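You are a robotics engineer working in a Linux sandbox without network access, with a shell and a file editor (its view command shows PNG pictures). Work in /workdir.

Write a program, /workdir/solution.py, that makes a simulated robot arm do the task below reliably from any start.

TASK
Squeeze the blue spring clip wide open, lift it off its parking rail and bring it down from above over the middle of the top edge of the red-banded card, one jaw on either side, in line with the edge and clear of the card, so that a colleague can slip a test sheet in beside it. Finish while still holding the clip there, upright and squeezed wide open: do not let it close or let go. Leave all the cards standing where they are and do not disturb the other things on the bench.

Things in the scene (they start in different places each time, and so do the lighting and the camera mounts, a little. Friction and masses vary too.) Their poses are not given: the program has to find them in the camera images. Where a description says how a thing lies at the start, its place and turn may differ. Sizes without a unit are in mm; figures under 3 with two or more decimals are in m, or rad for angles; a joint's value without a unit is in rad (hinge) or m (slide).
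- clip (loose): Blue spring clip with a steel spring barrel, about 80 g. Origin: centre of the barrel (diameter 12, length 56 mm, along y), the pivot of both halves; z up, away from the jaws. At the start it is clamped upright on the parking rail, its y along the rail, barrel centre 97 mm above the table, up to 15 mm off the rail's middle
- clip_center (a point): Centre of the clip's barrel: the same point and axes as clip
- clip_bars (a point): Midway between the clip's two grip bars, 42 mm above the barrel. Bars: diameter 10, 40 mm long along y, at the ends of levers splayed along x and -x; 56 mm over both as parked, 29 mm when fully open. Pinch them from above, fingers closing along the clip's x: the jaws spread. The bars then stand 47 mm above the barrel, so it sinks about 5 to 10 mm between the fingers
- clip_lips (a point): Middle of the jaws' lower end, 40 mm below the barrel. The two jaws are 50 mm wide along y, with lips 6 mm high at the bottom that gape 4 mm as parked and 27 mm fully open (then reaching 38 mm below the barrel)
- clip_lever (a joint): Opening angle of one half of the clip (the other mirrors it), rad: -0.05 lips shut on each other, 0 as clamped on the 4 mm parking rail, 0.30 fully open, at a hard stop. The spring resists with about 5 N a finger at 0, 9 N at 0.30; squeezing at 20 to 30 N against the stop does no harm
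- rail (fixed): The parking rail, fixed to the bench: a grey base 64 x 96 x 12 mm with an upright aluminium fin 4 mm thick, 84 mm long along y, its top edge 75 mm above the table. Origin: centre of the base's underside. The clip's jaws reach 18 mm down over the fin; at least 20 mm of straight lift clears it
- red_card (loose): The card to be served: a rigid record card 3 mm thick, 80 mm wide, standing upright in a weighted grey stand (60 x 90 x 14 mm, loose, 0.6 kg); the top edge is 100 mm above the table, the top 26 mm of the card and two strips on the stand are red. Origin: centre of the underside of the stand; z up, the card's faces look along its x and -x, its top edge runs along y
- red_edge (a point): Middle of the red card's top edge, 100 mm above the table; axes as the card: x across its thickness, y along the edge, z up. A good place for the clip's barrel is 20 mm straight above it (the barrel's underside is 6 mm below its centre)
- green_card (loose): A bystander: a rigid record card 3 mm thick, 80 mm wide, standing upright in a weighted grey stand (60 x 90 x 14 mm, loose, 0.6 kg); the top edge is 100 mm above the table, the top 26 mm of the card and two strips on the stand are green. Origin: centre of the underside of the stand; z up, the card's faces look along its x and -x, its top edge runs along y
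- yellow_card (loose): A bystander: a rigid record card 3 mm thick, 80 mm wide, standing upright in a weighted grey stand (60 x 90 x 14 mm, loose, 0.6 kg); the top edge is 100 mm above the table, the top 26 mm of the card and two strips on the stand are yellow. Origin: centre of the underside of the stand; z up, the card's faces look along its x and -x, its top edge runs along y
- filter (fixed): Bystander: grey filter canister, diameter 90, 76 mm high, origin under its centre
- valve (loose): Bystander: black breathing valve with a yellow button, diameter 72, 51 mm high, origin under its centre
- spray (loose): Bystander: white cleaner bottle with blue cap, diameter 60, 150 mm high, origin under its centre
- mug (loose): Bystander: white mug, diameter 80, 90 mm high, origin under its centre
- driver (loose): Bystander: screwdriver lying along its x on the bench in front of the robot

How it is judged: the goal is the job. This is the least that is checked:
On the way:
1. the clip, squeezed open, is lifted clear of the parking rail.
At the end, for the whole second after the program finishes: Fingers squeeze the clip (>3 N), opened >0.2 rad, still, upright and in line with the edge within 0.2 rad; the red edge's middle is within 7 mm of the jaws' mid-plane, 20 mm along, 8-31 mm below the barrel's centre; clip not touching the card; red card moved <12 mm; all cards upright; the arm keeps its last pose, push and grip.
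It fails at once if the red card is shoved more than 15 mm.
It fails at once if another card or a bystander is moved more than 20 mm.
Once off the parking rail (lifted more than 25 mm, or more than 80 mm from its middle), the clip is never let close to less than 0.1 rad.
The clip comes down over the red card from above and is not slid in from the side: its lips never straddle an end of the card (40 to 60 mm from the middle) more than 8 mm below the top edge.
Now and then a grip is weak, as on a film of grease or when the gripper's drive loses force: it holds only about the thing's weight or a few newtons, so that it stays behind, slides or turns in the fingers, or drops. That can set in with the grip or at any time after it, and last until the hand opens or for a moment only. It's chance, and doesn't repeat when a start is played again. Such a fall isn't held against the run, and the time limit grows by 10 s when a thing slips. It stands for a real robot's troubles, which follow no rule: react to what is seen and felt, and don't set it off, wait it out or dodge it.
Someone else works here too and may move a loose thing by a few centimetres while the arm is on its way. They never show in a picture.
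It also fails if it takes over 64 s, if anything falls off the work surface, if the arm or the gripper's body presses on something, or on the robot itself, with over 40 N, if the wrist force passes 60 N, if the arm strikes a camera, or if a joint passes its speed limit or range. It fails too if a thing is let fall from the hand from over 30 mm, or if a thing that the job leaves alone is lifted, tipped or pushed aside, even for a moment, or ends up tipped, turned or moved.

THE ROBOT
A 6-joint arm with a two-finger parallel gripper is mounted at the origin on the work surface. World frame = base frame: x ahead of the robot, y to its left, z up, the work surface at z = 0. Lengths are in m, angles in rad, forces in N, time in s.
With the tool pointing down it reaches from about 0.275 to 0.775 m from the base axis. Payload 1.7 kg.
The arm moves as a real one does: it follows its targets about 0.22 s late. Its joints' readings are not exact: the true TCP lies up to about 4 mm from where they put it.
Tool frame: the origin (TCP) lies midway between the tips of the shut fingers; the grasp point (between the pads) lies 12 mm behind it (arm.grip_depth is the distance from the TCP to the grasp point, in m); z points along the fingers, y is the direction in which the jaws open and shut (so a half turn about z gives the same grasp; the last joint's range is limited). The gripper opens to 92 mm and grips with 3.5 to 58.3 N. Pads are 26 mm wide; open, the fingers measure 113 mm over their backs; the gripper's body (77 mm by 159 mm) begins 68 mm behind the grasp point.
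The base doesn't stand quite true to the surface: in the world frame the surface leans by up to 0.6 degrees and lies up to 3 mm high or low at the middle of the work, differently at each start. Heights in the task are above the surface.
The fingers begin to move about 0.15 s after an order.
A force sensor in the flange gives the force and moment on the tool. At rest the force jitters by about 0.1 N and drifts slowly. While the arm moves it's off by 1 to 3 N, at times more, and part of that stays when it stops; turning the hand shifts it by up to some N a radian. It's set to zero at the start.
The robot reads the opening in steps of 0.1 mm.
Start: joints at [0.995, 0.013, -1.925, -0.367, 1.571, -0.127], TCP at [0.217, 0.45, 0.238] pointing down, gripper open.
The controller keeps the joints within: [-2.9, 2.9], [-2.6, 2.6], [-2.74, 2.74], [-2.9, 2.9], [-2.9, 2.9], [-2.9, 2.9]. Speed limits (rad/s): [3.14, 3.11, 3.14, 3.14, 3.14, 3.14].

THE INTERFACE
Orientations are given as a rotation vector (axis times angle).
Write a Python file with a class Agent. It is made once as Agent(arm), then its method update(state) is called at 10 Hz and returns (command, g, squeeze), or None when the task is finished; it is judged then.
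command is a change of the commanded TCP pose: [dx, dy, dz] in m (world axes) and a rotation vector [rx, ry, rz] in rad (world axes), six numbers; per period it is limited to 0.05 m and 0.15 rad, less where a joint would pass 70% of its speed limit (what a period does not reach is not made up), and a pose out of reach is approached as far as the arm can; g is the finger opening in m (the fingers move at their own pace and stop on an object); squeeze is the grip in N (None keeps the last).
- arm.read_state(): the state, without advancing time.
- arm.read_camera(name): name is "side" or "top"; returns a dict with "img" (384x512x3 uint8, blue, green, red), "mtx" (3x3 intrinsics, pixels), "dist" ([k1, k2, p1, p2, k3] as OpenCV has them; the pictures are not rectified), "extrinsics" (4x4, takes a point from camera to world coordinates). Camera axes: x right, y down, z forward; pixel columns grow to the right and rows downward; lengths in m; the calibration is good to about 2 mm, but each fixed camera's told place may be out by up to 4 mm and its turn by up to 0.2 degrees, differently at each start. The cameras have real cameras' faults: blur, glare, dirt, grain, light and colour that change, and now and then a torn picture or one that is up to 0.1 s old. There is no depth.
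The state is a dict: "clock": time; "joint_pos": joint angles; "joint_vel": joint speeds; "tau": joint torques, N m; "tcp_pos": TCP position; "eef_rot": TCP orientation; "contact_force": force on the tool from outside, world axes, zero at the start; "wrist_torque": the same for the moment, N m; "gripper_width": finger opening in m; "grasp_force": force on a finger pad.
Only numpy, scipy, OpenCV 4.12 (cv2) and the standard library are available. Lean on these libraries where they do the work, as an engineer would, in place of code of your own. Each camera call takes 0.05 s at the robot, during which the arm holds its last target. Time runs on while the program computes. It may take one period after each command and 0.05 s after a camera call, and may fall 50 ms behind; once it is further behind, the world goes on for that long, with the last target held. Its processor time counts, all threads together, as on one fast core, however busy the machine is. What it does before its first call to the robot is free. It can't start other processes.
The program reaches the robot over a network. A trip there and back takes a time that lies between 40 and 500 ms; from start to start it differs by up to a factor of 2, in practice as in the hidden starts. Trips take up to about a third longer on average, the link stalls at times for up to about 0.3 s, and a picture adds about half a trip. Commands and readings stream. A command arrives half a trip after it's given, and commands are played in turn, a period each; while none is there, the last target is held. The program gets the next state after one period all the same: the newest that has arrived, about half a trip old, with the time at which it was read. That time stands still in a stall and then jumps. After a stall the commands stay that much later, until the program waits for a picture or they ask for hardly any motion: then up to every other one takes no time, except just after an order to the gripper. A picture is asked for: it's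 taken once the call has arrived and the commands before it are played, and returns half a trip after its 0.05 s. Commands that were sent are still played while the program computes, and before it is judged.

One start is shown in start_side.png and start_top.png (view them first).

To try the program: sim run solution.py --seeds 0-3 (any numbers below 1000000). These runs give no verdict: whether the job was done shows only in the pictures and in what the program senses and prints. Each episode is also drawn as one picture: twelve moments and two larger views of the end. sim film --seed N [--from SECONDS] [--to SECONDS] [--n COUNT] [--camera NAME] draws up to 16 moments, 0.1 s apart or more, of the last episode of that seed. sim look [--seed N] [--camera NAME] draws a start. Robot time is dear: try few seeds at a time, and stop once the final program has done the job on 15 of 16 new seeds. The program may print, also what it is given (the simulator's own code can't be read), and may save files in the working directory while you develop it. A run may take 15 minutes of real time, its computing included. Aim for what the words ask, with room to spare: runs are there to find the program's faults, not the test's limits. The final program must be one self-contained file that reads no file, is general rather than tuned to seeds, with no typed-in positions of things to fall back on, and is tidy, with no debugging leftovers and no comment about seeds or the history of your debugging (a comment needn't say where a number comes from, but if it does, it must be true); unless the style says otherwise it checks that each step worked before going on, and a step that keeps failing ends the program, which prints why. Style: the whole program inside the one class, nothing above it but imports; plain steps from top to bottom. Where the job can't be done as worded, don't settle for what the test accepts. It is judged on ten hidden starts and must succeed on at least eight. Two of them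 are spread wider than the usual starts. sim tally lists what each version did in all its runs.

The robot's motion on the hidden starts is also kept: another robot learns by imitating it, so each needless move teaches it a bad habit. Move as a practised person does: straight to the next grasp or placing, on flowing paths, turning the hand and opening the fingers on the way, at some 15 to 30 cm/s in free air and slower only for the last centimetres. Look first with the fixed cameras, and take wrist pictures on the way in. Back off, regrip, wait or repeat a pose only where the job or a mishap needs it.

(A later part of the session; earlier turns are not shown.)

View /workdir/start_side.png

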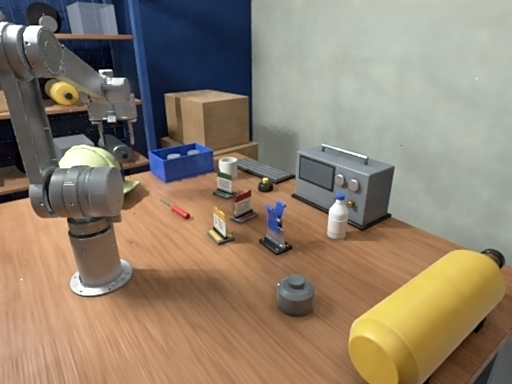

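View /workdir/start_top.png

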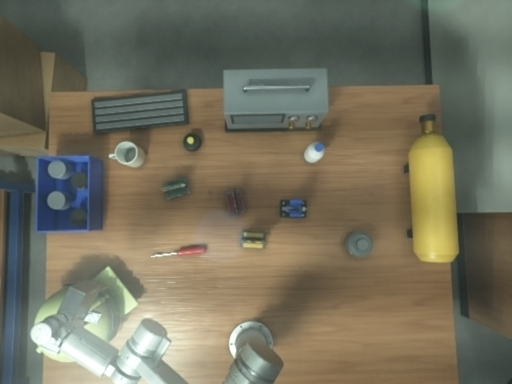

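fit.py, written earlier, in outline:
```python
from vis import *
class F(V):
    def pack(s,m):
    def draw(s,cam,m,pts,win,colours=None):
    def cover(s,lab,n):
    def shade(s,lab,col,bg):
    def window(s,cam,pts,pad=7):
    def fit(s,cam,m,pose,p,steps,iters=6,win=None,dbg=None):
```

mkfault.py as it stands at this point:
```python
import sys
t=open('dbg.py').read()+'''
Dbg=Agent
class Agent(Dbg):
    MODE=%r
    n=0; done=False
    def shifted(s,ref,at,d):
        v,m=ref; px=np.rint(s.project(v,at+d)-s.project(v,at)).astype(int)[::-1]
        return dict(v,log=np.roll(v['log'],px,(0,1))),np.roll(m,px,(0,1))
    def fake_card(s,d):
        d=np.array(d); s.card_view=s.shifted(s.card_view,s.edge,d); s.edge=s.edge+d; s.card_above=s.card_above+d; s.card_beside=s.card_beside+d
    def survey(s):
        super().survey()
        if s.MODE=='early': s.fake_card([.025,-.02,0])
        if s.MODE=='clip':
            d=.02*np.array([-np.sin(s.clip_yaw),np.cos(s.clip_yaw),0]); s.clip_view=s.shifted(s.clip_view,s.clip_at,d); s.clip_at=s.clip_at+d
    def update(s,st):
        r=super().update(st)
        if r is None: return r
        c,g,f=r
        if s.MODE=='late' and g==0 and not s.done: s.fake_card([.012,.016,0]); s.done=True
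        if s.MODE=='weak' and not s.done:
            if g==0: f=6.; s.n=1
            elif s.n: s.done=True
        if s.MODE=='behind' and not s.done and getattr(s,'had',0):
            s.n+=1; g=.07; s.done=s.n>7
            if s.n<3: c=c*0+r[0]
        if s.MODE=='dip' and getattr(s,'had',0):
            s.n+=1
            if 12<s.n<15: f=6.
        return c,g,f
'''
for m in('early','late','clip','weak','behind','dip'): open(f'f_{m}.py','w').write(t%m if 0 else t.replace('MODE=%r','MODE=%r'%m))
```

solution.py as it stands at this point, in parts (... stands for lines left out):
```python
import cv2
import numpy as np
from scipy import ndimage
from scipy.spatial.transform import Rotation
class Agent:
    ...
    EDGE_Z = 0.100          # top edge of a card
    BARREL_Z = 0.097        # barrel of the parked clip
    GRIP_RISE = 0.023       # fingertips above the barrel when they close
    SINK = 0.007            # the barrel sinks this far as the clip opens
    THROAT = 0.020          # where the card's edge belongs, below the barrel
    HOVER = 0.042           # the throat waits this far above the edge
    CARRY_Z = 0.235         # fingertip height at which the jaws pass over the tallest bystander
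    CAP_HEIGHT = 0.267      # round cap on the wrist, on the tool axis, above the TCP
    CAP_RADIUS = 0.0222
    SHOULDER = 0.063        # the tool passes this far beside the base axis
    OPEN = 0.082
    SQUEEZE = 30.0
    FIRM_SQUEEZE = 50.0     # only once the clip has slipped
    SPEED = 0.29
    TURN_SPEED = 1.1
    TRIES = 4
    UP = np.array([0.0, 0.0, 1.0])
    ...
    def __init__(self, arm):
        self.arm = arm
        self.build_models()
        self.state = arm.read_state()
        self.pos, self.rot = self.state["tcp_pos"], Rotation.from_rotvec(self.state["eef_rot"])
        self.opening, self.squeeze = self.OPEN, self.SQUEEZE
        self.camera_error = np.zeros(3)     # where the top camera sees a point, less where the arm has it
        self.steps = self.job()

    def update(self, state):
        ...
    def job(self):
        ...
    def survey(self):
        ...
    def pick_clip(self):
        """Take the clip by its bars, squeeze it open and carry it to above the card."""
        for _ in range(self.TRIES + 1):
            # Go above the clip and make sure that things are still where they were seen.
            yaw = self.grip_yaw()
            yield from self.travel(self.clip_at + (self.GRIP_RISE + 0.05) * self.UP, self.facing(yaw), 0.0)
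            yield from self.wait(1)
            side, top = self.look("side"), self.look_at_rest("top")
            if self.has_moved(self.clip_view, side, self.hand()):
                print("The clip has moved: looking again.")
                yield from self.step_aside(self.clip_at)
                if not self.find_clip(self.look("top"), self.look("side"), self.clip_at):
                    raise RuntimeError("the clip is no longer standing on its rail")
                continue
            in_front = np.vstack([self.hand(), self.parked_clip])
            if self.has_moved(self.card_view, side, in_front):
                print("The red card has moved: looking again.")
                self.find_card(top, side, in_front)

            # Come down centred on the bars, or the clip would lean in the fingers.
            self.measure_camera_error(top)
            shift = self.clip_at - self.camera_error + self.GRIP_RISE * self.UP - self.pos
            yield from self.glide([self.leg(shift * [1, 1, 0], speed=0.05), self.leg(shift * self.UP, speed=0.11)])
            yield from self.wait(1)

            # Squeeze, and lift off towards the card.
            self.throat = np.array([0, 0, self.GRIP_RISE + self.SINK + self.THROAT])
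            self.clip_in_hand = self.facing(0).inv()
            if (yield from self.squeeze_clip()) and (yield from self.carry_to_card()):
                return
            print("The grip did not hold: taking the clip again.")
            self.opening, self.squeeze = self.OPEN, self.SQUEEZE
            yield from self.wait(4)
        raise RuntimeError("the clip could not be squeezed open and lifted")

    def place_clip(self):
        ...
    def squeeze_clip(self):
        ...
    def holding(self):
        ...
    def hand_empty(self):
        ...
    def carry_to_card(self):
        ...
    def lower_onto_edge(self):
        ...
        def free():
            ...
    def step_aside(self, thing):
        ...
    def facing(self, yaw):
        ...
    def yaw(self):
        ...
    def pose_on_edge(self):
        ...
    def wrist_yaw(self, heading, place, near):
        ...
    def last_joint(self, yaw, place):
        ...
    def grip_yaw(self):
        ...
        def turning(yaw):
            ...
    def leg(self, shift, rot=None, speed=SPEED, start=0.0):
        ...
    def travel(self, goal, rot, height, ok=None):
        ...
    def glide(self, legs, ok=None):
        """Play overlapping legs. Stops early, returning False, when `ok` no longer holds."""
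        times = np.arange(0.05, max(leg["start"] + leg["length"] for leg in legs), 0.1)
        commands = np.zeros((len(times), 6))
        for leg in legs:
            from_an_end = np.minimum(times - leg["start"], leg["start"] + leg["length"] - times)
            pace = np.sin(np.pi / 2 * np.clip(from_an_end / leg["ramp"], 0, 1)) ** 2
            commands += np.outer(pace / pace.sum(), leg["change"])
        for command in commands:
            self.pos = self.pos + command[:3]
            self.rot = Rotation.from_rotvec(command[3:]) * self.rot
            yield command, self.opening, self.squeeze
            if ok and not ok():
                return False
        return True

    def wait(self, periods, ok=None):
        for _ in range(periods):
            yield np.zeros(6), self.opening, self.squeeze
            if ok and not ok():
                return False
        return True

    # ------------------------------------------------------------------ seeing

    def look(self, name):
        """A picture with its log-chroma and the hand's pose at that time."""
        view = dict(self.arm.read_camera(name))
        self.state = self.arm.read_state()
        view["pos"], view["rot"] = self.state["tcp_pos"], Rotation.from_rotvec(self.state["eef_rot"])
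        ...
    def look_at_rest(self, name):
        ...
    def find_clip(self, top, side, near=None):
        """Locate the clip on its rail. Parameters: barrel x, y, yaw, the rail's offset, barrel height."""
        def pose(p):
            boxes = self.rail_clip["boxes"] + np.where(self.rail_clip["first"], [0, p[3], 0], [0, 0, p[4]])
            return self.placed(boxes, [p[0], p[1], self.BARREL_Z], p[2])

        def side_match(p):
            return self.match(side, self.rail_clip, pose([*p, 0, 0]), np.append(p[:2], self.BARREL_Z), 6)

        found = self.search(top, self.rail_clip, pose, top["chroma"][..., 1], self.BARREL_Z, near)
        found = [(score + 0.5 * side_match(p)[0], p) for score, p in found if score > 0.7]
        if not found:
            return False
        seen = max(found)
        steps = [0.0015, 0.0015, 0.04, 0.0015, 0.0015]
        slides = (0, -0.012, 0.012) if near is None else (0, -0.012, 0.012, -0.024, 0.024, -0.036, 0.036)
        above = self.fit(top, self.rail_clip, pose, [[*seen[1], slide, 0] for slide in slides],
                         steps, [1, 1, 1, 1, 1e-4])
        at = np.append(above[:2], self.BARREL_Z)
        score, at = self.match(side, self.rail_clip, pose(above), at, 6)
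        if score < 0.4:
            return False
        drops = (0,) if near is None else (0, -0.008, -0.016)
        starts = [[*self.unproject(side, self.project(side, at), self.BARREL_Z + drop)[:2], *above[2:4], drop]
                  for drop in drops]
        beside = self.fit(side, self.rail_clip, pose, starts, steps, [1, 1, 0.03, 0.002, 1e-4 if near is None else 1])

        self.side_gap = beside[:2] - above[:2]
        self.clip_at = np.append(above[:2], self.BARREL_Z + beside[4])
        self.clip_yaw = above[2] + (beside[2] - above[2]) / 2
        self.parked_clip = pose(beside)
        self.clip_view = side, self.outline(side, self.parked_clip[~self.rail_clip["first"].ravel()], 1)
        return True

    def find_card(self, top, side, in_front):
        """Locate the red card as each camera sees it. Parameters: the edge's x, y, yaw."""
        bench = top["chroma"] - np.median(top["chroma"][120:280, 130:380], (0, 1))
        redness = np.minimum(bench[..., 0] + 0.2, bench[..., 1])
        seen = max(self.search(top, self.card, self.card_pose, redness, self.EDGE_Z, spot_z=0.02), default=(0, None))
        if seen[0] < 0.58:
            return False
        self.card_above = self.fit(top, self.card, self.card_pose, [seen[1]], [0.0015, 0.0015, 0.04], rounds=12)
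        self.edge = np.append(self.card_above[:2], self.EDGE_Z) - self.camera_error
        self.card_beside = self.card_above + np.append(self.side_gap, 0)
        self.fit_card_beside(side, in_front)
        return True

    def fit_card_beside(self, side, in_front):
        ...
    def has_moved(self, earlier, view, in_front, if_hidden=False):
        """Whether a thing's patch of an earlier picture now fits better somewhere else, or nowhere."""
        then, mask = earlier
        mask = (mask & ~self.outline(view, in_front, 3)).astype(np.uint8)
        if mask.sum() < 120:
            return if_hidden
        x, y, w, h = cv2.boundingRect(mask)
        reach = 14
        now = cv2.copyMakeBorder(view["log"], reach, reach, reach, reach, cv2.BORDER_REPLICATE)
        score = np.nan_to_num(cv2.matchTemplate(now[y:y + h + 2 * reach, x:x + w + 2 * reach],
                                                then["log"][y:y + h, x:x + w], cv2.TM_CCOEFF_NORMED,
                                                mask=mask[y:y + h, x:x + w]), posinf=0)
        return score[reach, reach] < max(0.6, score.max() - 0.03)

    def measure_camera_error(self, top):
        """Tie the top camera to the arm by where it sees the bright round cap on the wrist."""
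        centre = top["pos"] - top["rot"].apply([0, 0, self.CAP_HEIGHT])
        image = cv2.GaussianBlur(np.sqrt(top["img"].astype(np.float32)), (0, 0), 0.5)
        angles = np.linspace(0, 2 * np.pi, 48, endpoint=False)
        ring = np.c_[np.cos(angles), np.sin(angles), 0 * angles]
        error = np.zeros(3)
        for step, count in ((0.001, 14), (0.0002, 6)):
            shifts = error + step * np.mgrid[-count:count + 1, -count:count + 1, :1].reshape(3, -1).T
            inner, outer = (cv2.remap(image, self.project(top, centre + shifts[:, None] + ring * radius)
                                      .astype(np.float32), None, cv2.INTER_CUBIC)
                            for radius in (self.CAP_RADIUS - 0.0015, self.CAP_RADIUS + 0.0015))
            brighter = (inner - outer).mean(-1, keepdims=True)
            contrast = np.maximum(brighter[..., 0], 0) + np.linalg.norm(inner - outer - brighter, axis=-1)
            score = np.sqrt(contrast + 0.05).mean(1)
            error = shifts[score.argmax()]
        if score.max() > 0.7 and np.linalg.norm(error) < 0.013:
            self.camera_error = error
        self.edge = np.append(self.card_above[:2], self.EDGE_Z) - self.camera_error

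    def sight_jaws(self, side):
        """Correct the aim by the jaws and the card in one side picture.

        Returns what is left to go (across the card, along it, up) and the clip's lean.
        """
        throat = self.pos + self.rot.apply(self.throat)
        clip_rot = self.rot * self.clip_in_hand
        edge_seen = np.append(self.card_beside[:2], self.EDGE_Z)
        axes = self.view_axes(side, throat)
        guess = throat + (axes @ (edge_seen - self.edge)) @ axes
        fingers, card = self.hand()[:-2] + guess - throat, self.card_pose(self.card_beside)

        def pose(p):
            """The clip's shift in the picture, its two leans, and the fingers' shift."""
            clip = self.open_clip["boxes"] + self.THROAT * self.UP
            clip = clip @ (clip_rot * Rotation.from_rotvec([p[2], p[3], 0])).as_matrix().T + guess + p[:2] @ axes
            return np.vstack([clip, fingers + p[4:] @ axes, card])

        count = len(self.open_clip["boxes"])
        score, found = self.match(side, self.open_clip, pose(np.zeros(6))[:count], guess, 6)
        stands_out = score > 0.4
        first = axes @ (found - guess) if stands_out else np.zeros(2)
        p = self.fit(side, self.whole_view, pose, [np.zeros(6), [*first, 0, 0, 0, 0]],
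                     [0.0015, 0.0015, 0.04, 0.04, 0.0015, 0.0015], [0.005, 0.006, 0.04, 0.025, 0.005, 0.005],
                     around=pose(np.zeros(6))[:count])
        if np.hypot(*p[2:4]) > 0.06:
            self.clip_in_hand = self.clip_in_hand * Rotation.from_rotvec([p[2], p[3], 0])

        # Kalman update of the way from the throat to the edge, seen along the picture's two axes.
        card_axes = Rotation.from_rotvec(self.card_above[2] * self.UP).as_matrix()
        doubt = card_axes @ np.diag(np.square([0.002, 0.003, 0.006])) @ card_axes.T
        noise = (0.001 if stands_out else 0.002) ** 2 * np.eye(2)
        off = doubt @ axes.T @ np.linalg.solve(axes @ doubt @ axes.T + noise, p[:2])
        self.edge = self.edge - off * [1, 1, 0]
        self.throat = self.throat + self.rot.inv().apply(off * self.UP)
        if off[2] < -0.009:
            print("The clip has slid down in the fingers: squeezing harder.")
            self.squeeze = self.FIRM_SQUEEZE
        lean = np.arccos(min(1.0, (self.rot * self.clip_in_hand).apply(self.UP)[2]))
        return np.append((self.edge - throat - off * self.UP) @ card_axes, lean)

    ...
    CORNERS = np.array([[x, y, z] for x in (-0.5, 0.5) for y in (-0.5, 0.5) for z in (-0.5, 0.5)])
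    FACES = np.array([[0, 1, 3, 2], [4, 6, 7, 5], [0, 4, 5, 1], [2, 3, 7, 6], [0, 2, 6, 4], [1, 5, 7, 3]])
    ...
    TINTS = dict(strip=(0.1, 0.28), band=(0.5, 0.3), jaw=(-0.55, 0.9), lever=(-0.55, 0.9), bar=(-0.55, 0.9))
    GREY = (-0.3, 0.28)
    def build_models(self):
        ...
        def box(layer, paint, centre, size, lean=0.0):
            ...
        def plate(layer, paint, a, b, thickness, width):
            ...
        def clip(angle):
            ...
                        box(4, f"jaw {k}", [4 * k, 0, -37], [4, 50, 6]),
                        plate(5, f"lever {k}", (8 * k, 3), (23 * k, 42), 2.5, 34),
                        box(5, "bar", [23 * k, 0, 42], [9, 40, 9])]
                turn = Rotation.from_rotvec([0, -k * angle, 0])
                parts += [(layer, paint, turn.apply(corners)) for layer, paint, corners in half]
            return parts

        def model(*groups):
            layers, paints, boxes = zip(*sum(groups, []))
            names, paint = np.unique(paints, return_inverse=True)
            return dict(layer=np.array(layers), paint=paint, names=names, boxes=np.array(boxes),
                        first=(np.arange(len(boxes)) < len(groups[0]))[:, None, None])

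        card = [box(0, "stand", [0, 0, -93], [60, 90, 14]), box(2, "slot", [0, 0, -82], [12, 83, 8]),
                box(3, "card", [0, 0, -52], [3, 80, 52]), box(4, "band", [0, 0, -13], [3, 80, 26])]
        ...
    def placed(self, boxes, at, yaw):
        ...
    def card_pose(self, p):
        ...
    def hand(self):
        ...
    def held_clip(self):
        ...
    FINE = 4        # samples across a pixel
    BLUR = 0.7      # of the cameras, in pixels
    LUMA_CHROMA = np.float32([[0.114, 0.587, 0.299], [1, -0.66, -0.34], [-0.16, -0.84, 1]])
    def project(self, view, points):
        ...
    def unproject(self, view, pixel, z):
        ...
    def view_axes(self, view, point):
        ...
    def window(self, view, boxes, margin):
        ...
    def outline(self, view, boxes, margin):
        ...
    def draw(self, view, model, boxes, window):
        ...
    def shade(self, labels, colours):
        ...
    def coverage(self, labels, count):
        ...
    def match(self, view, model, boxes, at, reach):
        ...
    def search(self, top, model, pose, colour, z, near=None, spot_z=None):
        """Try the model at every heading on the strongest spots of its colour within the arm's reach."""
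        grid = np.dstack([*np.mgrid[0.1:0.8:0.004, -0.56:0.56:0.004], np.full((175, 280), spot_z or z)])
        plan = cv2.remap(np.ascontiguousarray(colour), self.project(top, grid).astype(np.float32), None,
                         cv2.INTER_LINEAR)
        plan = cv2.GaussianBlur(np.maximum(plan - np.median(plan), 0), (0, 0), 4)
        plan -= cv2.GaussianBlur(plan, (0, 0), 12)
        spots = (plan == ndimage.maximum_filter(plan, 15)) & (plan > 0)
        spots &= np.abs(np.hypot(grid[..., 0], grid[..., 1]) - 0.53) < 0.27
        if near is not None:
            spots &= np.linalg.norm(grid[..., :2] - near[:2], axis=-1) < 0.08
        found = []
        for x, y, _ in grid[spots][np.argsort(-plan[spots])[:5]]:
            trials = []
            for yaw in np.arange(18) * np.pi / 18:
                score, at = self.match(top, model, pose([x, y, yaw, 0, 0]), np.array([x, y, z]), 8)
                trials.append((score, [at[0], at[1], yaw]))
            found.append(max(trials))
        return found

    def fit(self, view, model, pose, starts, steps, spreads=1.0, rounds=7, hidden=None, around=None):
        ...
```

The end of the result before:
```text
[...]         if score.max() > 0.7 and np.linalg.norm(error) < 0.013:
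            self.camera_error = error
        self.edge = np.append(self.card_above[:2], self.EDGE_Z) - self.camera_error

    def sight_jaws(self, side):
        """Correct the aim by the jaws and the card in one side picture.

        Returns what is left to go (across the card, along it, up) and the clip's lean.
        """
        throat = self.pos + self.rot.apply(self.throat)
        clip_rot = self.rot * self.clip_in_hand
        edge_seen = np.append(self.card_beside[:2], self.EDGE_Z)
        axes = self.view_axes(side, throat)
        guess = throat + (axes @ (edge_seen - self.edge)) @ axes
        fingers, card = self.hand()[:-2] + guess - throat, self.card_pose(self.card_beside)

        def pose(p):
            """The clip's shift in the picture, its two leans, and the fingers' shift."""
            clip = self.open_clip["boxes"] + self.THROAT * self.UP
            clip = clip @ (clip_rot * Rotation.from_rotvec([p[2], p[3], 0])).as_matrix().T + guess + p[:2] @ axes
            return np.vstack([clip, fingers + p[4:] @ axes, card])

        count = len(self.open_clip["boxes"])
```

```bash
cd /workdir; cat > ed3.py <<'E'
s=open('solution.py').read()
def rep(a,b):
    global s
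    assert s.count(a)==1,(s.count(a),a); s=s.replace(a,b)
def span(a,b,new):
    global s
    i=s.index(a); j=s.index(b,i); s=s[:i]+new+s[j:]
rep('''            # Squeeze, and lift off towards the card.
''','''            # A clip that has slid down onto the fin cannot sink as it opens, so the hand rises instead.
            if self.clip_at[2] < self.BARREL_Z - self.SINK:
                for width in np.linspace(0.062, 0.03, 8):
                    self.opening = width
                    yield from self.play([np.r_[self.SINK / 6 * self.UP, 0, 0, 0]])

            # Squeeze, and lift off towards the card.
''')
rep('''        """Play overlapping legs. Stops early, returning False, when `ok` no longer holds."""''','''        """Play overlapping legs as one motion."""''')
span('        for command in commands:','    # ------------------------------------------------------------------ seeing','''        return (yield from self.play(commands, ok))

    def wait(self, periods, ok=None):
        return (yield from self.play(np.zeros((periods, 6)), ok))

    def play(self, commands, ok=None):
        """Give one command each period. Stops early, returning False, when `ok` no longer holds."""
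        for command in commands:
            self.pos = self.pos + command[:3]
            self.rot = Rotation.from_rotvec(command[3:]) * self.rot
            yield command, self.opening, self.squeeze
            if ok and not ok():
                return False
        return True

''')
rep('''        self.side_gap = beside[:2] - above[:2]
''','''        # Only a clip that stands at the rail's height is in the same place for both cameras.
        if np.linalg.norm(beside[:2] - above[:2] - self.side_gap) > (0.04 if near is None else 0.015):
            return False
        self.side_gap = beside[:2] - above[:2]
''')
rep('''less where the arm has it
''','''less where the arm has it
        self.side_gap = np.zeros(2)         # where the side camera sees a point, less where the top one does
''')
rep('''        fingers, card = self.hand()[:-2] + guess - throat, self.card_pose(self.card_beside)
''','''        fingers = self.hand()[self.hand_model["first"].ravel()] + guess - throat
        card = self.card_pose(self.card_beside)
''')
rep('''        def model(*groups):
''','''        def model(*groups):
            """Groups of parts joined into one model, with a mark on the first group's boxes."""
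''')
rep("        self.edge = np.append(self.card_above[:2], self.EDGE_Z) - self.camera_error\n        self.card_beside","        self.aim_from_above()\n        self.card_beside")
rep("        self.edge = np.append(self.card_above[:2], self.EDGE_Z) - self.camera_error\n","""        self.aim_from_above()

    def aim_from_above(self):
        \"\"\"Set the edge's place in the arm's own coordinates from what the top camera saw.\"\"\"
        self.edge = np.append(self.card_above[:2], self.EDGE_Z) - self.camera_error
""")
rep("""        grid = np.dstack([*np.mgrid[0.1:0.8:0.004, -0.56:0.56:0.004], np.full((175, 280), spot_z or z)])
""","""        xs, ys = np.mgrid[0.1:0.8:0.004, -0.56:0.56:0.004]
        grid = np.dstack([xs, ys, np.full_like(xs, spot_z or z)])
""")
rep("np.hypot(grid[..., 0], grid[..., 1])","np.hypot(xs, ys)")
rep("        return score[reach, reach] < max(","        return score[reach, reach] < max(")
open('solution.py','w').write(s)
E
python ed3.py; python mkdbg.py; python mkfault.py; (cat dbg.py; sed -n '/^Dbg=Agent/,$p' f_sunk.py) > t && mv t f_sunk.py
sed "s/MODE='dip'/MODE='drop'/; s/if s.MODE=='dip' and/if s.MODE=='drop' and/; s/if 12<s.n<15: f=6./if 9<s.n<14: g=.08/" f_dip.py > f_drop.py
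(sim run f_sunk.py --seeds 30; sim run f_drop.py --seeds 31) | grep -v -E "printed|side moving|search|moved\?"
python - <<'E'
import numpy as np,solution
from scipy.spatial.transform import Rotation as R
class Arm:
    def read_state(s): return dict(tcp_pos=np.array([.217,.45,.238]),eef_rot=np.array([2.6596,1.6712,0]))
a=solution.Agent(Arm()); r=np.random.default_rng(0); m=[0,0,0,0]; P0,R0=a.pos,a.rot
for i in range(3000):
    a.pos,a.rot=P0,R0
    a.clip_at=np.array([r.uniform(.33,.66),r.uniform(-.42,0),.097]); a.clip_yaw=r.uniform(0,np.pi); a.edge=np.array([r.uniform(.35,.7),r.uniform(-.15,.36),.1]); a.card_above=[0,0,r.uniform(0,np.pi)]
    y0=a.yaw(); y=a.grip_yaw(); y2=a.wrist_yaw(a.card_above[2],a.edge,y); u=np.linspace(0,1,20)
    q=max(abs(a.last_joint(y+(y2-y)*t,a.clip_at+(a.edge-a.clip_at)*t)) for t in u)
    rr=min(np.hypot(*(P0+(a.clip_at-P0)*t)[:2]) for t in u)
    m=np.maximum(m,[abs(y-y0),abs(y2-y),q,-rr+1])
print('max turn1, turn2, |q6|, 1-min radius',m)
E
```

```text
seed 30: ran (26.2 s, 1.32 s of it while the program computed)
  peaks (forces smoothed over 0.04 s; joint_speed as a share of its limit): {'wrist_N': 14.57, 'joint_speed': 0.39}
    0.7 clip [133.7  96.8  89.3]
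    0.7 parked [ 409.2 -298.    94.   -14.3   -0. ] [ 413.  -298.4   84.9  -12.6   -0. ] 0.85
    5.4 cap [-1.8 -3.   0. ] 1.46
    The grip did not hold: taking the clip again.
    The clip has moved: looking again.
    13.6 clip [131.7]
    13.6 parked [ 409.3 -295.8   95.2  -16.5   -0. ] [ 413.6 -297.9   79.2  -13.6  -15.3] 0.82
    16.0 cap [-1.8 -3.2  0. ] 1.49
    17.9 grip w 49.1 f 5.9 [ 410.2 -291.7  106.2] [-1.1 -0.7 -1.5]
    17.9 grip w 44.5 f 6.6 [ 410.1 -291.6  107.8] [-0.7 -0.4 -0.9]
    18.1 grip w 40.0 f 7.3 [ 410.6 -292.   109.8] [-1.1 -1.  -1.2]
    18.1 grip w 36.2 f 7.9 [ 410.8 -292.2  111. ] [-1.  -0.3 -1.4]
    18.3 grip w 27.5 f 30.0 [ 411.1 -292.4  113.3] [-0.9 -0.8 -1.5]
    21.8 look top moving 0.027
    22.6 cap [-2.2 -4.4  0. ] 1.50
    22.6 jaws ncc 0.81 first [0.1 3.7] p [ -0.    1.6 -20.4  -9.   -0.1   1.9] left [  0.6  -0.8 -43.3] n.h 0.94
    24.7 jaws ncc 0.76 first [0.1 3.7] p [ 0.5  0.8 16.5 -8.9 -0.5 -2.7] left [ 0.3  0.4 -0.9] n.h 0.94
    Done: the open clip is held over the red card's edge.
    file 409_-298
seed 30 drawn, picture: /workdir/pics/film_55_30.png
1 run
seed 31: ran (27.44 s, 0.94 s of it while the program computed)
  peaks (forces smoothed over 0.04 s; joint_speed as a share of its limit): {'wrist_N': 1.72, 'joint_speed': 0.43}
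    0.6 clip [133.7  94.   97.8]
    0.6 parked [ 422.9 -179.5 3088.2  -10.6    0. ] [ 415.4 -183.1 3102.6  -12.6   -0. ] 0.86
    4.8 cap [ 3.2 -1.2  0. ] 1.50
    The grip gave way: squeezing harder.
    7.8 grip w 30.7 f 8.3 [ 429.4 -163.9  228.3] [-1.5  0.4 -1.9]
    7.9 grip w 50.3 f 5.2 [ 434.7 -154.1  231.9] [ 0.2  1.1 -1.3]
    8.0 grip w 74.8 f 0.0 [ 442.2 -141.7  235.1] [0.1 0.6 2.4]
    8.1 grip w 79.4 f 0.0 [ 449.1 -130.   235.8] [-0.8 -0.   0.3]
    8.2 grip w 77.9 f 0.0 [ 453.6 -122.   235.6] [-0.5 -1.3  0.4]
    8.3 grip w 55.3 f 0.0 [ 456.2 -117.2  235.6] [-0.6  0.2 -0.6]
    8.4 grip w 31.5 f 0.0 [ 457.2 -115.2  235.6] [ 0.2 -0.9  0. ]
    8.5 grip w 6.8 f 0.0 [ 457.9 -113.5  235.3] [-0.9 -0.4  0.3]
    The grip did not hold: taking the clip again.
    The clip has moved: looking again.
    13.6 clip [118.4]
    13.6 parked [ 426.1 -158.7 3117.5    7.6   -0. ] [ 415.2 -152.3 3120.1   11.5   15.2] 0.77
    16.0 cap [ 3.6 -1.2  0. ] 1.53
    17.4 grip w 78.9 f 0.0 [ 422.8 -156.9  135.7] [-1.5  0.4  0.2]
    17.5 grip w 57.3 f 0.0 [ 422.8 -156.9  135.4] [-1.6  0.  -0.4]
    17.6 grip w 31.2 f 0.0 [ 422.8 -156.9  135.2] [-1.6 -0.2 -0.1]
    17.7 grip w 7.9 f 0.0 [ 422.7 -156.9  135. ] [-1.5 -0.1 -0. ]
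    The grip did not hold: taking the clip again.
    19.9 cap [ 3.6 -1.   0. ] 1.54
    21.3 grip w 78.9 f 0.0 [ 423.1 -157.   136.5] [-1.2  0.6 -0.3]
    21.4 grip w 57.3 f 0.0 [ 423.1 -157.   136.1] [-1.3  0.9 -0.3]
    21.5 grip w 31.2 f 0.0 [ 423.  -156.9  135.7] [-1.5  0.8  0.2]
    21.6 grip w 6.8 f 0.0 [ 423.  -156.9  135.6] [-1.7  0.8  0.3]
    The grip did not hold: taking the clip again.
    23.7 cap [ 3.2 -1.8  0. ] 1.53
    25.1 grip w 78.9 f 0.0 [ 423.4 -156.5  136.5] [-1.3  0.5 -0.3]
    25.2 grip w 57.3 f 0.0 [ 423.4 -156.5  136.1] [-1.3  0.4  0.3]
    25.3 grip w 31.2 f 0.0 [ 423.3 -156.4  135.8] [-1.3  0.4  0.2]
    25.4 grip w 6.8 f 0.0 [ 423.2 -156.4  135.5] [-1.5  0.2 -0.1]
    The grip did not hold: taking the clip again.
    Stopped: the clip could not be squeezed open and lifted
    file 422_-179
seed 31 drawn, picture: /workdir/pics/film_56_31.png
1 run
max turn1, turn2, |q6|, 1-min radius [2.55393561 2.24826864 2.76325162 0.72601344]
```

```bash
cd /workdir; python - <<'E'
import pickle,cv2,numpy as np
from fit import tile
d=pickle.load(open('d/r_422_-179.pkl','rb')); V=d['views']
ims=[v['img'][180:280,210:310] if n=='side' else v['img'][170:270,250:350] for n,v,s in (V[0],V[1],V[6],V[7])]
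cv2.imwrite('pics/z.png',tile(ims,4,4.5))
E
```

View /workdir/pics/z.png

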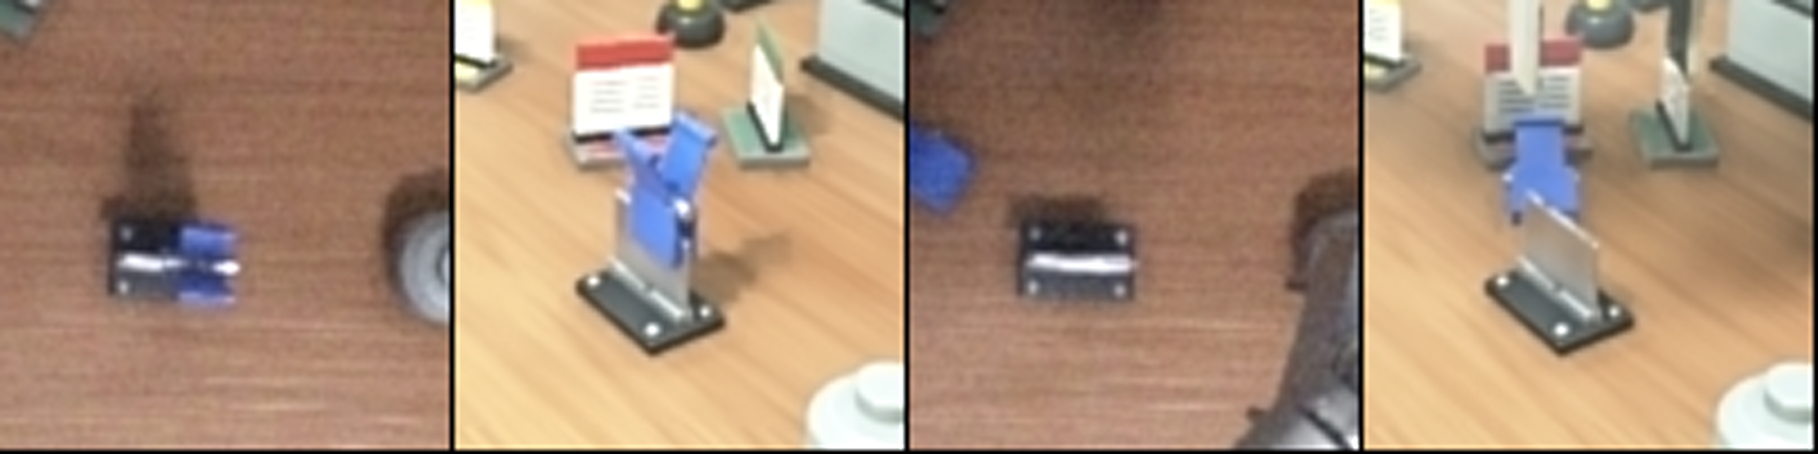

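```bash
cd /workdir; python - <<'E'
s=open('solution.py').read()
a=s.index("        # Only a clip that stands"); b=s.index("        self.side_gap = beside")
s=s[:a]+'''        # A clip on the rail is in the same place for both cameras, between its parked height and the fin.
        disagreement = np.linalg.norm(beside[:2] - above[:2] - self.side_gap)
        if disagreement > (0.04 if near is None else 0.015) or not -0.02 < beside[4] < 0.006:
            return False
'''+s[b:]
open('solution.py','w').write(s)
import pickle,solution,numpy as np
for f in('d/r_422_-179.pkl','d/r_409_-298.pkl'):
    V=pickle.load(open(f,'rb'))['views']; it=iter([V[0],V[1],V[6],V[7]])
    class Arm:
        st=V[0][2]
        def read_state(s): return s.st
        def read_camera(s,n): m,v,s.st=next(it); assert m==n; return v
    a=solution.Agent(Arm()); a.survey(); print(f,a.find_clip(a.look('top'),a.look('side'),a.clip_at))
E
awk 'length>120{print FILENAME": "FNR}' solution.py; sim run solution.py --seeds 100-115 | grep -v printed
```

```text
d/r_422_-179.pkl False
d/r_409_-298.pkl True
seed 100: ran (13.85 s, 0.86 s of it while the program computed)
  peaks (forces smoothed over 0.04 s; joint_speed as a share of its limit): {'wrist_N': 1.83, 'joint_speed': 0.23}
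    Done: the open clip is held over the red card's edge.
seed 101: ran (15.27 s, 0.78 s of it while the program computed)
  peaks (forces smoothed over 0.04 s; joint_speed as a share of its limit): {'wrist_N': 1.82, 'joint_speed': 0.34}
    Done: the open clip is held over the red card's edge.
seed 102: ran (13.67 s, 0.9 s of it while the program computed)
  peaks (forces smoothed over 0.04 s; joint_speed as a share of its limit): {'wrist_N': 1.62, 'joint_speed': 0.31}
    Done: the open clip is held over the red card's edge.
seed 103: ran (15.26 s, 0.78 s of it while the program computed)
  peaks (forces smoothed over 0.04 s; joint_speed as a share of its limit): {'wrist_N': 1.86, 'joint_speed': 0.35}
    Done: the open clip is held over the red card's edge.
seed 104: ran (13.02 s, 0.8 s of it while the program computed)
  peaks (forces smoothed over 0.04 s; joint_speed as a share of its limit): {'wrist_N': 1.89, 'joint_speed': 0.25}
    Done: the open clip is held over the red card's edge.
seed 105: ran (14.09 s, 0.83 s of it while the program computed)
  peaks (forces smoothed over 0.04 s; joint_speed as a share of its limit): {'wrist_N': 1.78, 'joint_speed': 0.31}
    Done: the open clip is held over the red card's edge.
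seed 106: ran (13.7 s, 0.95 s of it while the program computed)
  peaks (forces smoothed over 0.04 s; joint_speed as a share of its limit): {'wrist_N': 1.76, 'joint_speed': 0.27}
    Done: the open clip is held over the red card's edge.
seed 107: ran (14.39 s, 0.91 s of it while the program computed)
  peaks (forces smoothed over 0.04 s; joint_speed as a share of its limit): {'wrist_N': 1.76, 'joint_speed': 0.46}
    Done: the open clip is held over the red card's edge.
seed 108: ran (13.87 s, 0.95 s of it while the program computed)
  peaks (forces smoothed over 0.04 s; joint_speed as a share of its limit): {'wrist_N': 1.96, 'joint_speed': 0.45}
    Done: the open clip is held over the red card's edge.
seed 109: ran (13.98 s, 0.77 s of it while the program computed)
  peaks (forces smoothed over 0.04 s; joint_speed as a share of its limit): {'wrist_N': 1.84, 'joint_speed': 0.46}
    Done: the open clip is held over the red card's edge.
seed 110: ran (14.6 s, 0.82 s of it while the program computed)
  peaks (forces smoothed over 0.04 s; joint_speed as a share of its limit): {'wrist_N': 1.75, 'joint_speed': 0.32}
    Done: the open clip is held over the red card's edge.
seed 111: ran (13.57 s, 0.85 s of it while the program computed)
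  peaks (forces smoothed over 0.04 s; joint_speed as a share of its limit): {'wrist_N': 1.73, 'joint_speed': 0.4}
    Done: the open clip is held over the red card's edge.
seed 112: ran (14.31 s, 0.89 s of it while the program computed)
  peaks (forces smoothed over 0.04 s; joint_speed as a share of its limit): {'wrist_N': 1.88, 'joint_speed': 0.24}
    Done: the open clip is held over the red card's edge.
seed 113: ran (13.03 s, 0.88 s of it while the program computed)
  peaks (forces smoothed over 0.04 s; joint_speed as a share of its limit): {'wrist_N': 1.94, 'joint_speed': 0.31}
    Done: the open clip is held over the red card's edge.
seed 114: ran (14.72 s, 1.07 s of it while the program computed)
  peaks (forces smoothed over 0.04 s; joint_speed as a share of its limit): {'wrist_N': 1.89, 'joint_speed': 0.34}
    Done: the open clip is held over the red card's edge.
seed 115: ran (14.77 s, 0.93 s of it while the program computed)
  peaks (forces smoothed over 0.04 s; joint_speed as a share of its limit): {'wrist_N': 1.75, 'joint_speed': 0.34}
    Done: the open clip is held over the red card's edge.
seed 100 drawn, picture: /workdir/pics/film_72_100.png
seed 101 drawn, picture: /workdir/pics/film_72_101.png
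seed 102 drawn, picture: /workdir/pics/film_72_102.png
seed 103 drawn, picture: /workdir/pics/film_72_103.png
seed 104 drawn, picture: /workdir/pics/film_72_104.png
seed 105 drawn, picture: /workdir/pics/film_72_105.png
seed 106 drawn, picture: /workdir/pics/film_72_106.png
seed 107 drawn, picture: /workdir/pics/film_72_107.png
seed 108 drawn, picture: /workdir/pics/film_72_108.png
seed 109 drawn, picture: /workdir/pics/film_72_109.png
seed 110 drawn, picture: /workdir/pics/film_72_110.png
seed 111 drawn, picture: /workdir/pics/film_72_111.png
seed 112 drawn, picture: /workdir/pics/film_72_112.png
seed 113 drawn, picture: /workdir/pics/film_72_113.png
seed 114 drawn, picture: /workdir/pics/film_72_114.png
seed 115 drawn, picture: /workdir/pics/film_72_115.png
16 run
```

```bash
cd /workdir; python - <<'E'
import cv2,numpy as np
from fit import tile
ims=[]
for s in range(100,116):
    im=cv2.imread(f'pics/film_72_{s}.png')[675:,600:][140:290,200:360]; ims.append(np.uint8(np.clip(im*(120/im.mean()),0,255)))
cv2.imwrite('pics/z.png',tile(ims,4,3))
E
sim tally | tail -25; rm -rf __pycache__
```

View /workdir/pics/z.png

View /workdir/pics/film_72_103.png

```text
versions 1-4: 42 runs
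version 5, probe.py: 4 runs, on seeds 3,10,21-22; peak wrist force 2 N, highest fall 0 mm, largest shift of a thing to be left alone 1 mm
version 6, f_early.py: 1 runs, on seeds 24; peak wrist force 2 N, highest fall 0 mm, largest shift of a thing to be left alone 0 mm
version 7, f_late.py: 1 runs, on seeds 25; peak wrist force 2 N, highest fall 0 mm, largest shift of a thing to be left alone 0 mm
version 8, f_clip.py: 1 runs, on seeds 26; peak wrist force 2 N, highest fall 0 mm, largest shift of a thing to be left alone 0 mm
version 9, f_weak.py: 1 runs, on seeds 27; peak wrist force 2 N, highest fall 0 mm, largest shift of a thing to be left alone 0 mm
version 10, f_behind.py: 1 runs, on seeds 28; peak wrist force 2 N, highest fall 0 mm, largest shift of a thing to be left alone 0 mm
version 11, f_dip.py: 1 runs, on seeds 29; peak wrist force 2 N, highest fall 0 mm, largest shift of a thing to be left alone 0 mm
version 12, f_sunk.py: 1 runs, on seeds 30; peak wrist force 22 N, highest fall 0 mm, largest shift of a thing to be left alone 0 mm
version 13, f_drop.py: 1 runs, on seeds 31; peak wrist force 2 N, highest fall 106 mm, largest shift of a thing to be left alone 0 mm
version 14, f_sunk.py: 1 runs, on seeds 30; peak wrist force 15 N, highest fall 0 mm, largest shift of a thing to be left alone 0 mm
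version 15, f_drop.py: 1 runs, on seeds 31; peak wrist force 2 N, highest fall 119 mm, largest shift of a thing to be left alone 0 mm
version 16, solution.py as it stands: 16 runs, on seeds 100-115; peak wrist force 2 N, highest fall 0 mm, largest shift of a thing to be left alone 0 mm
```

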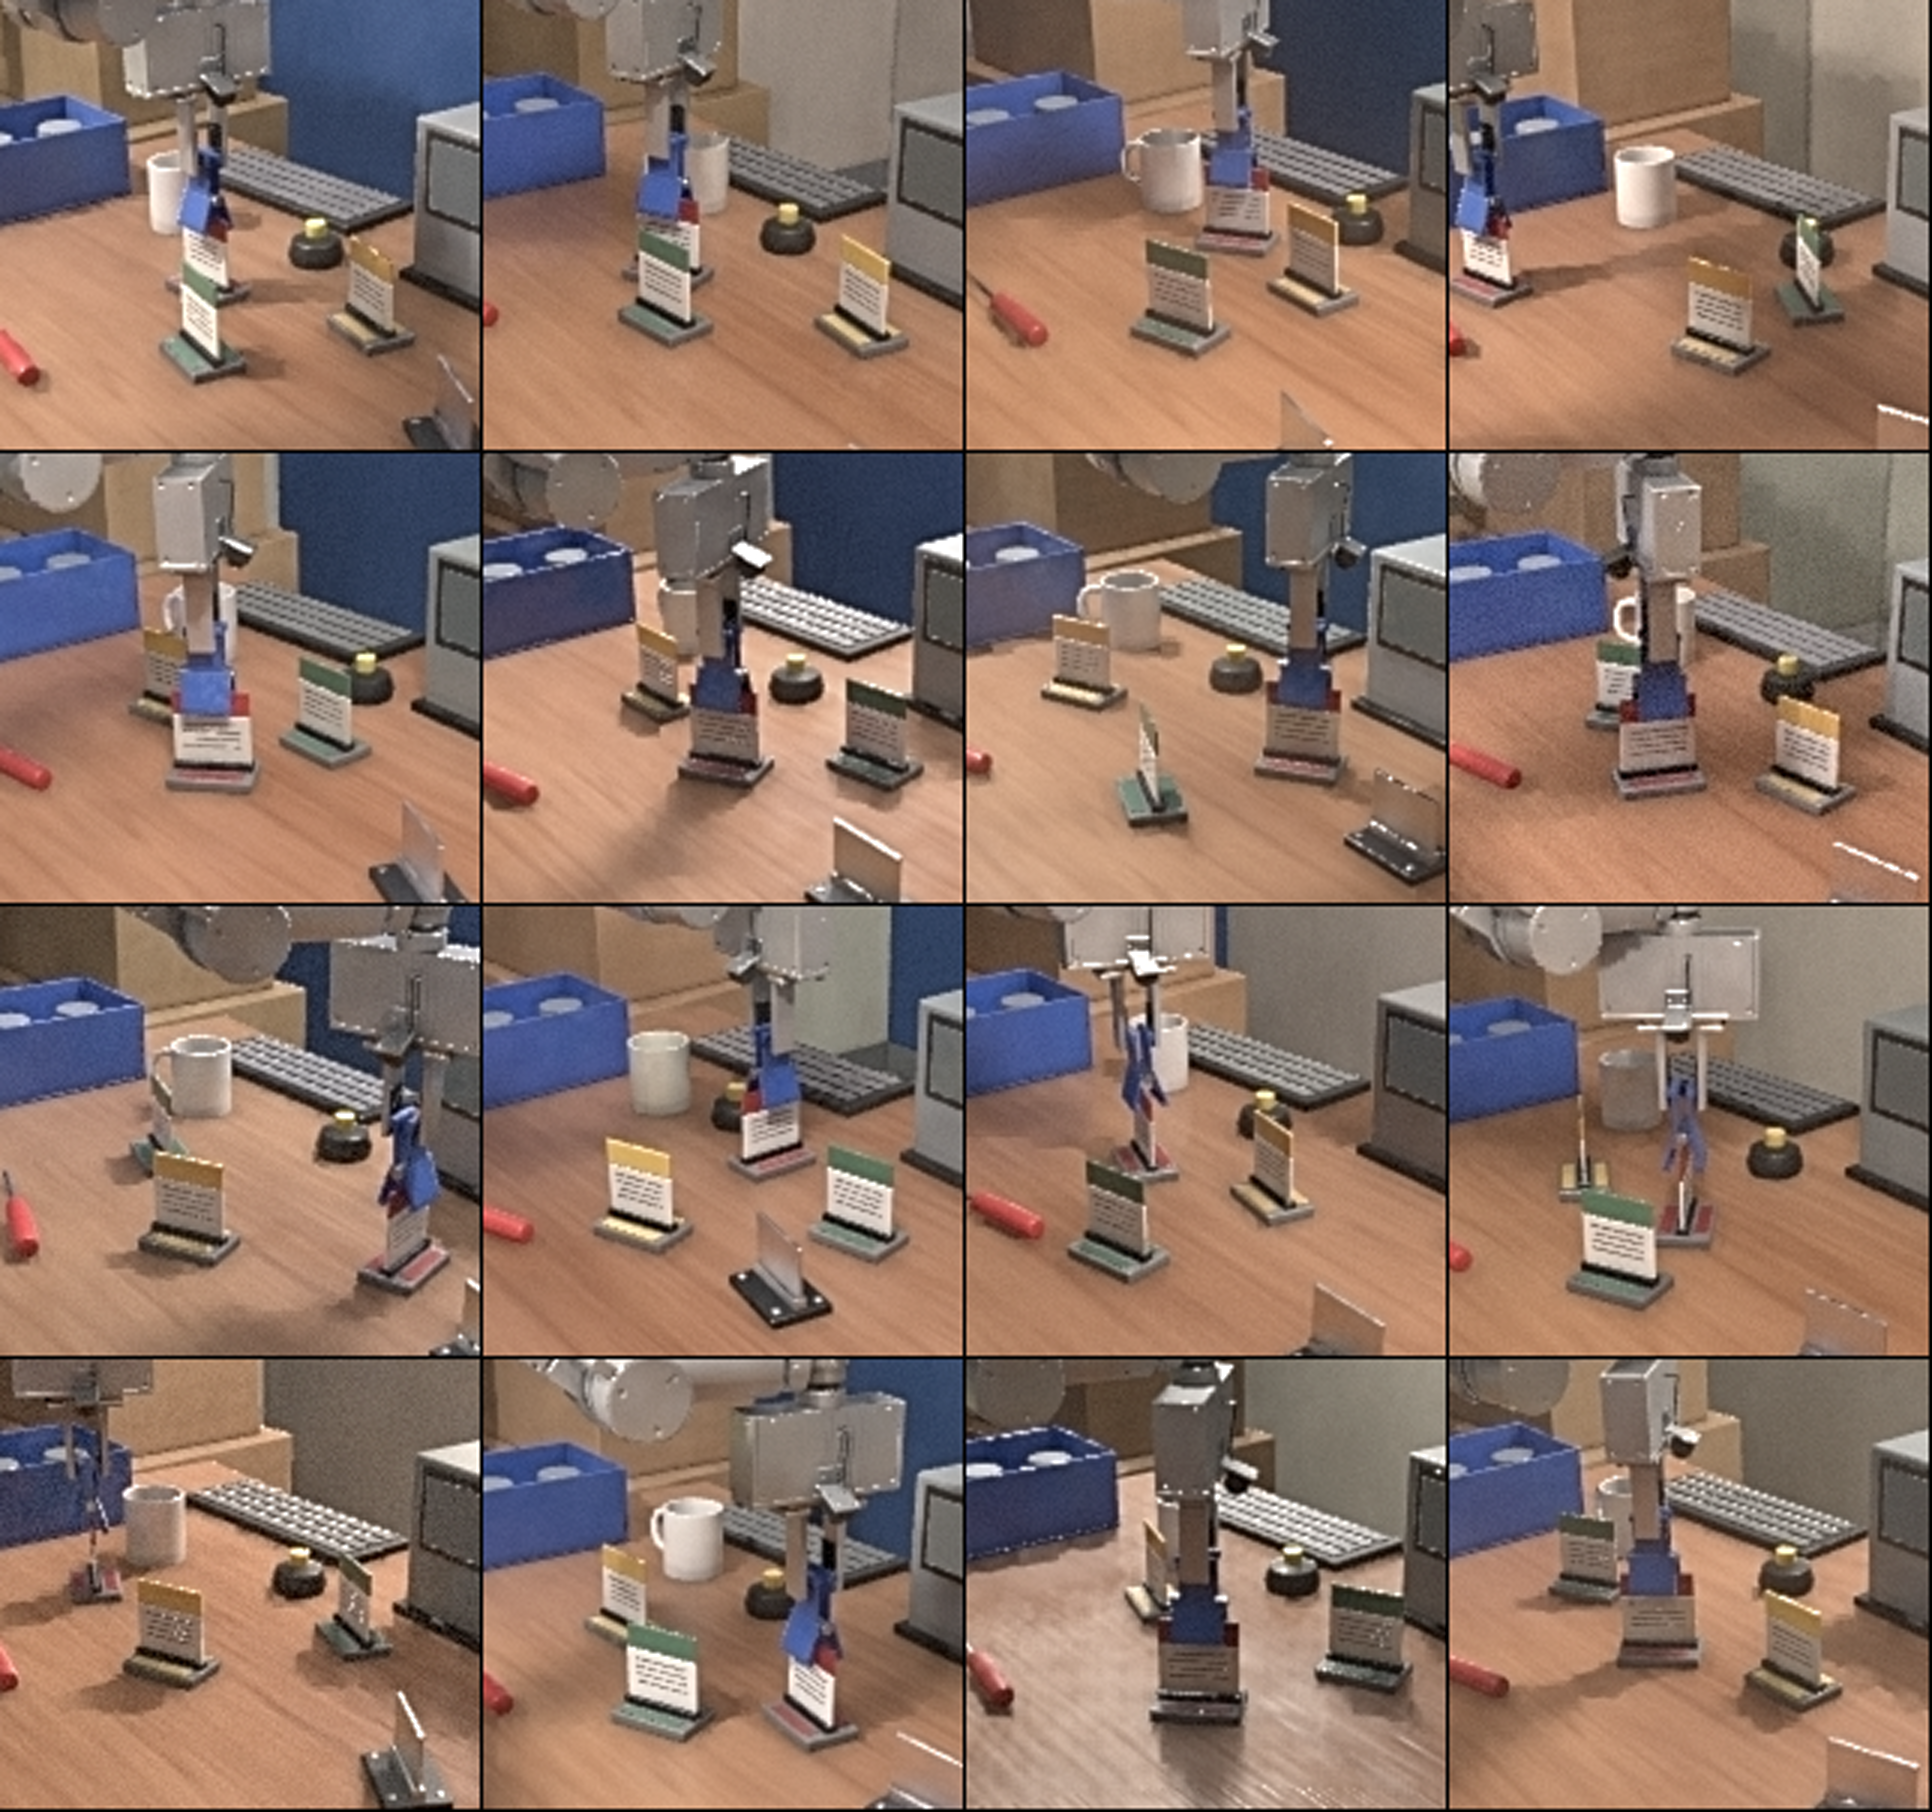

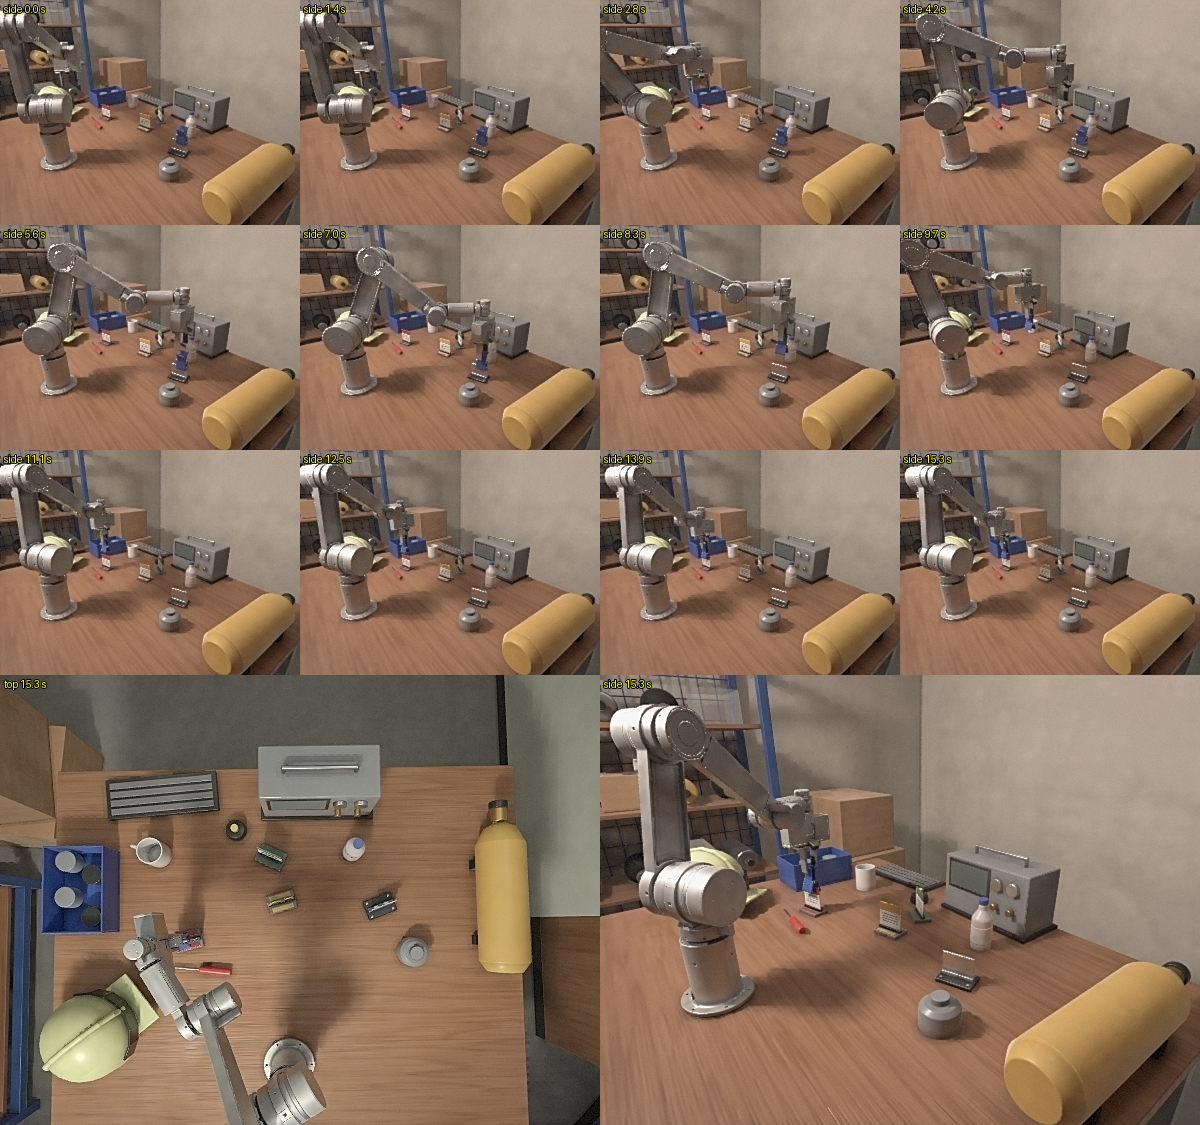

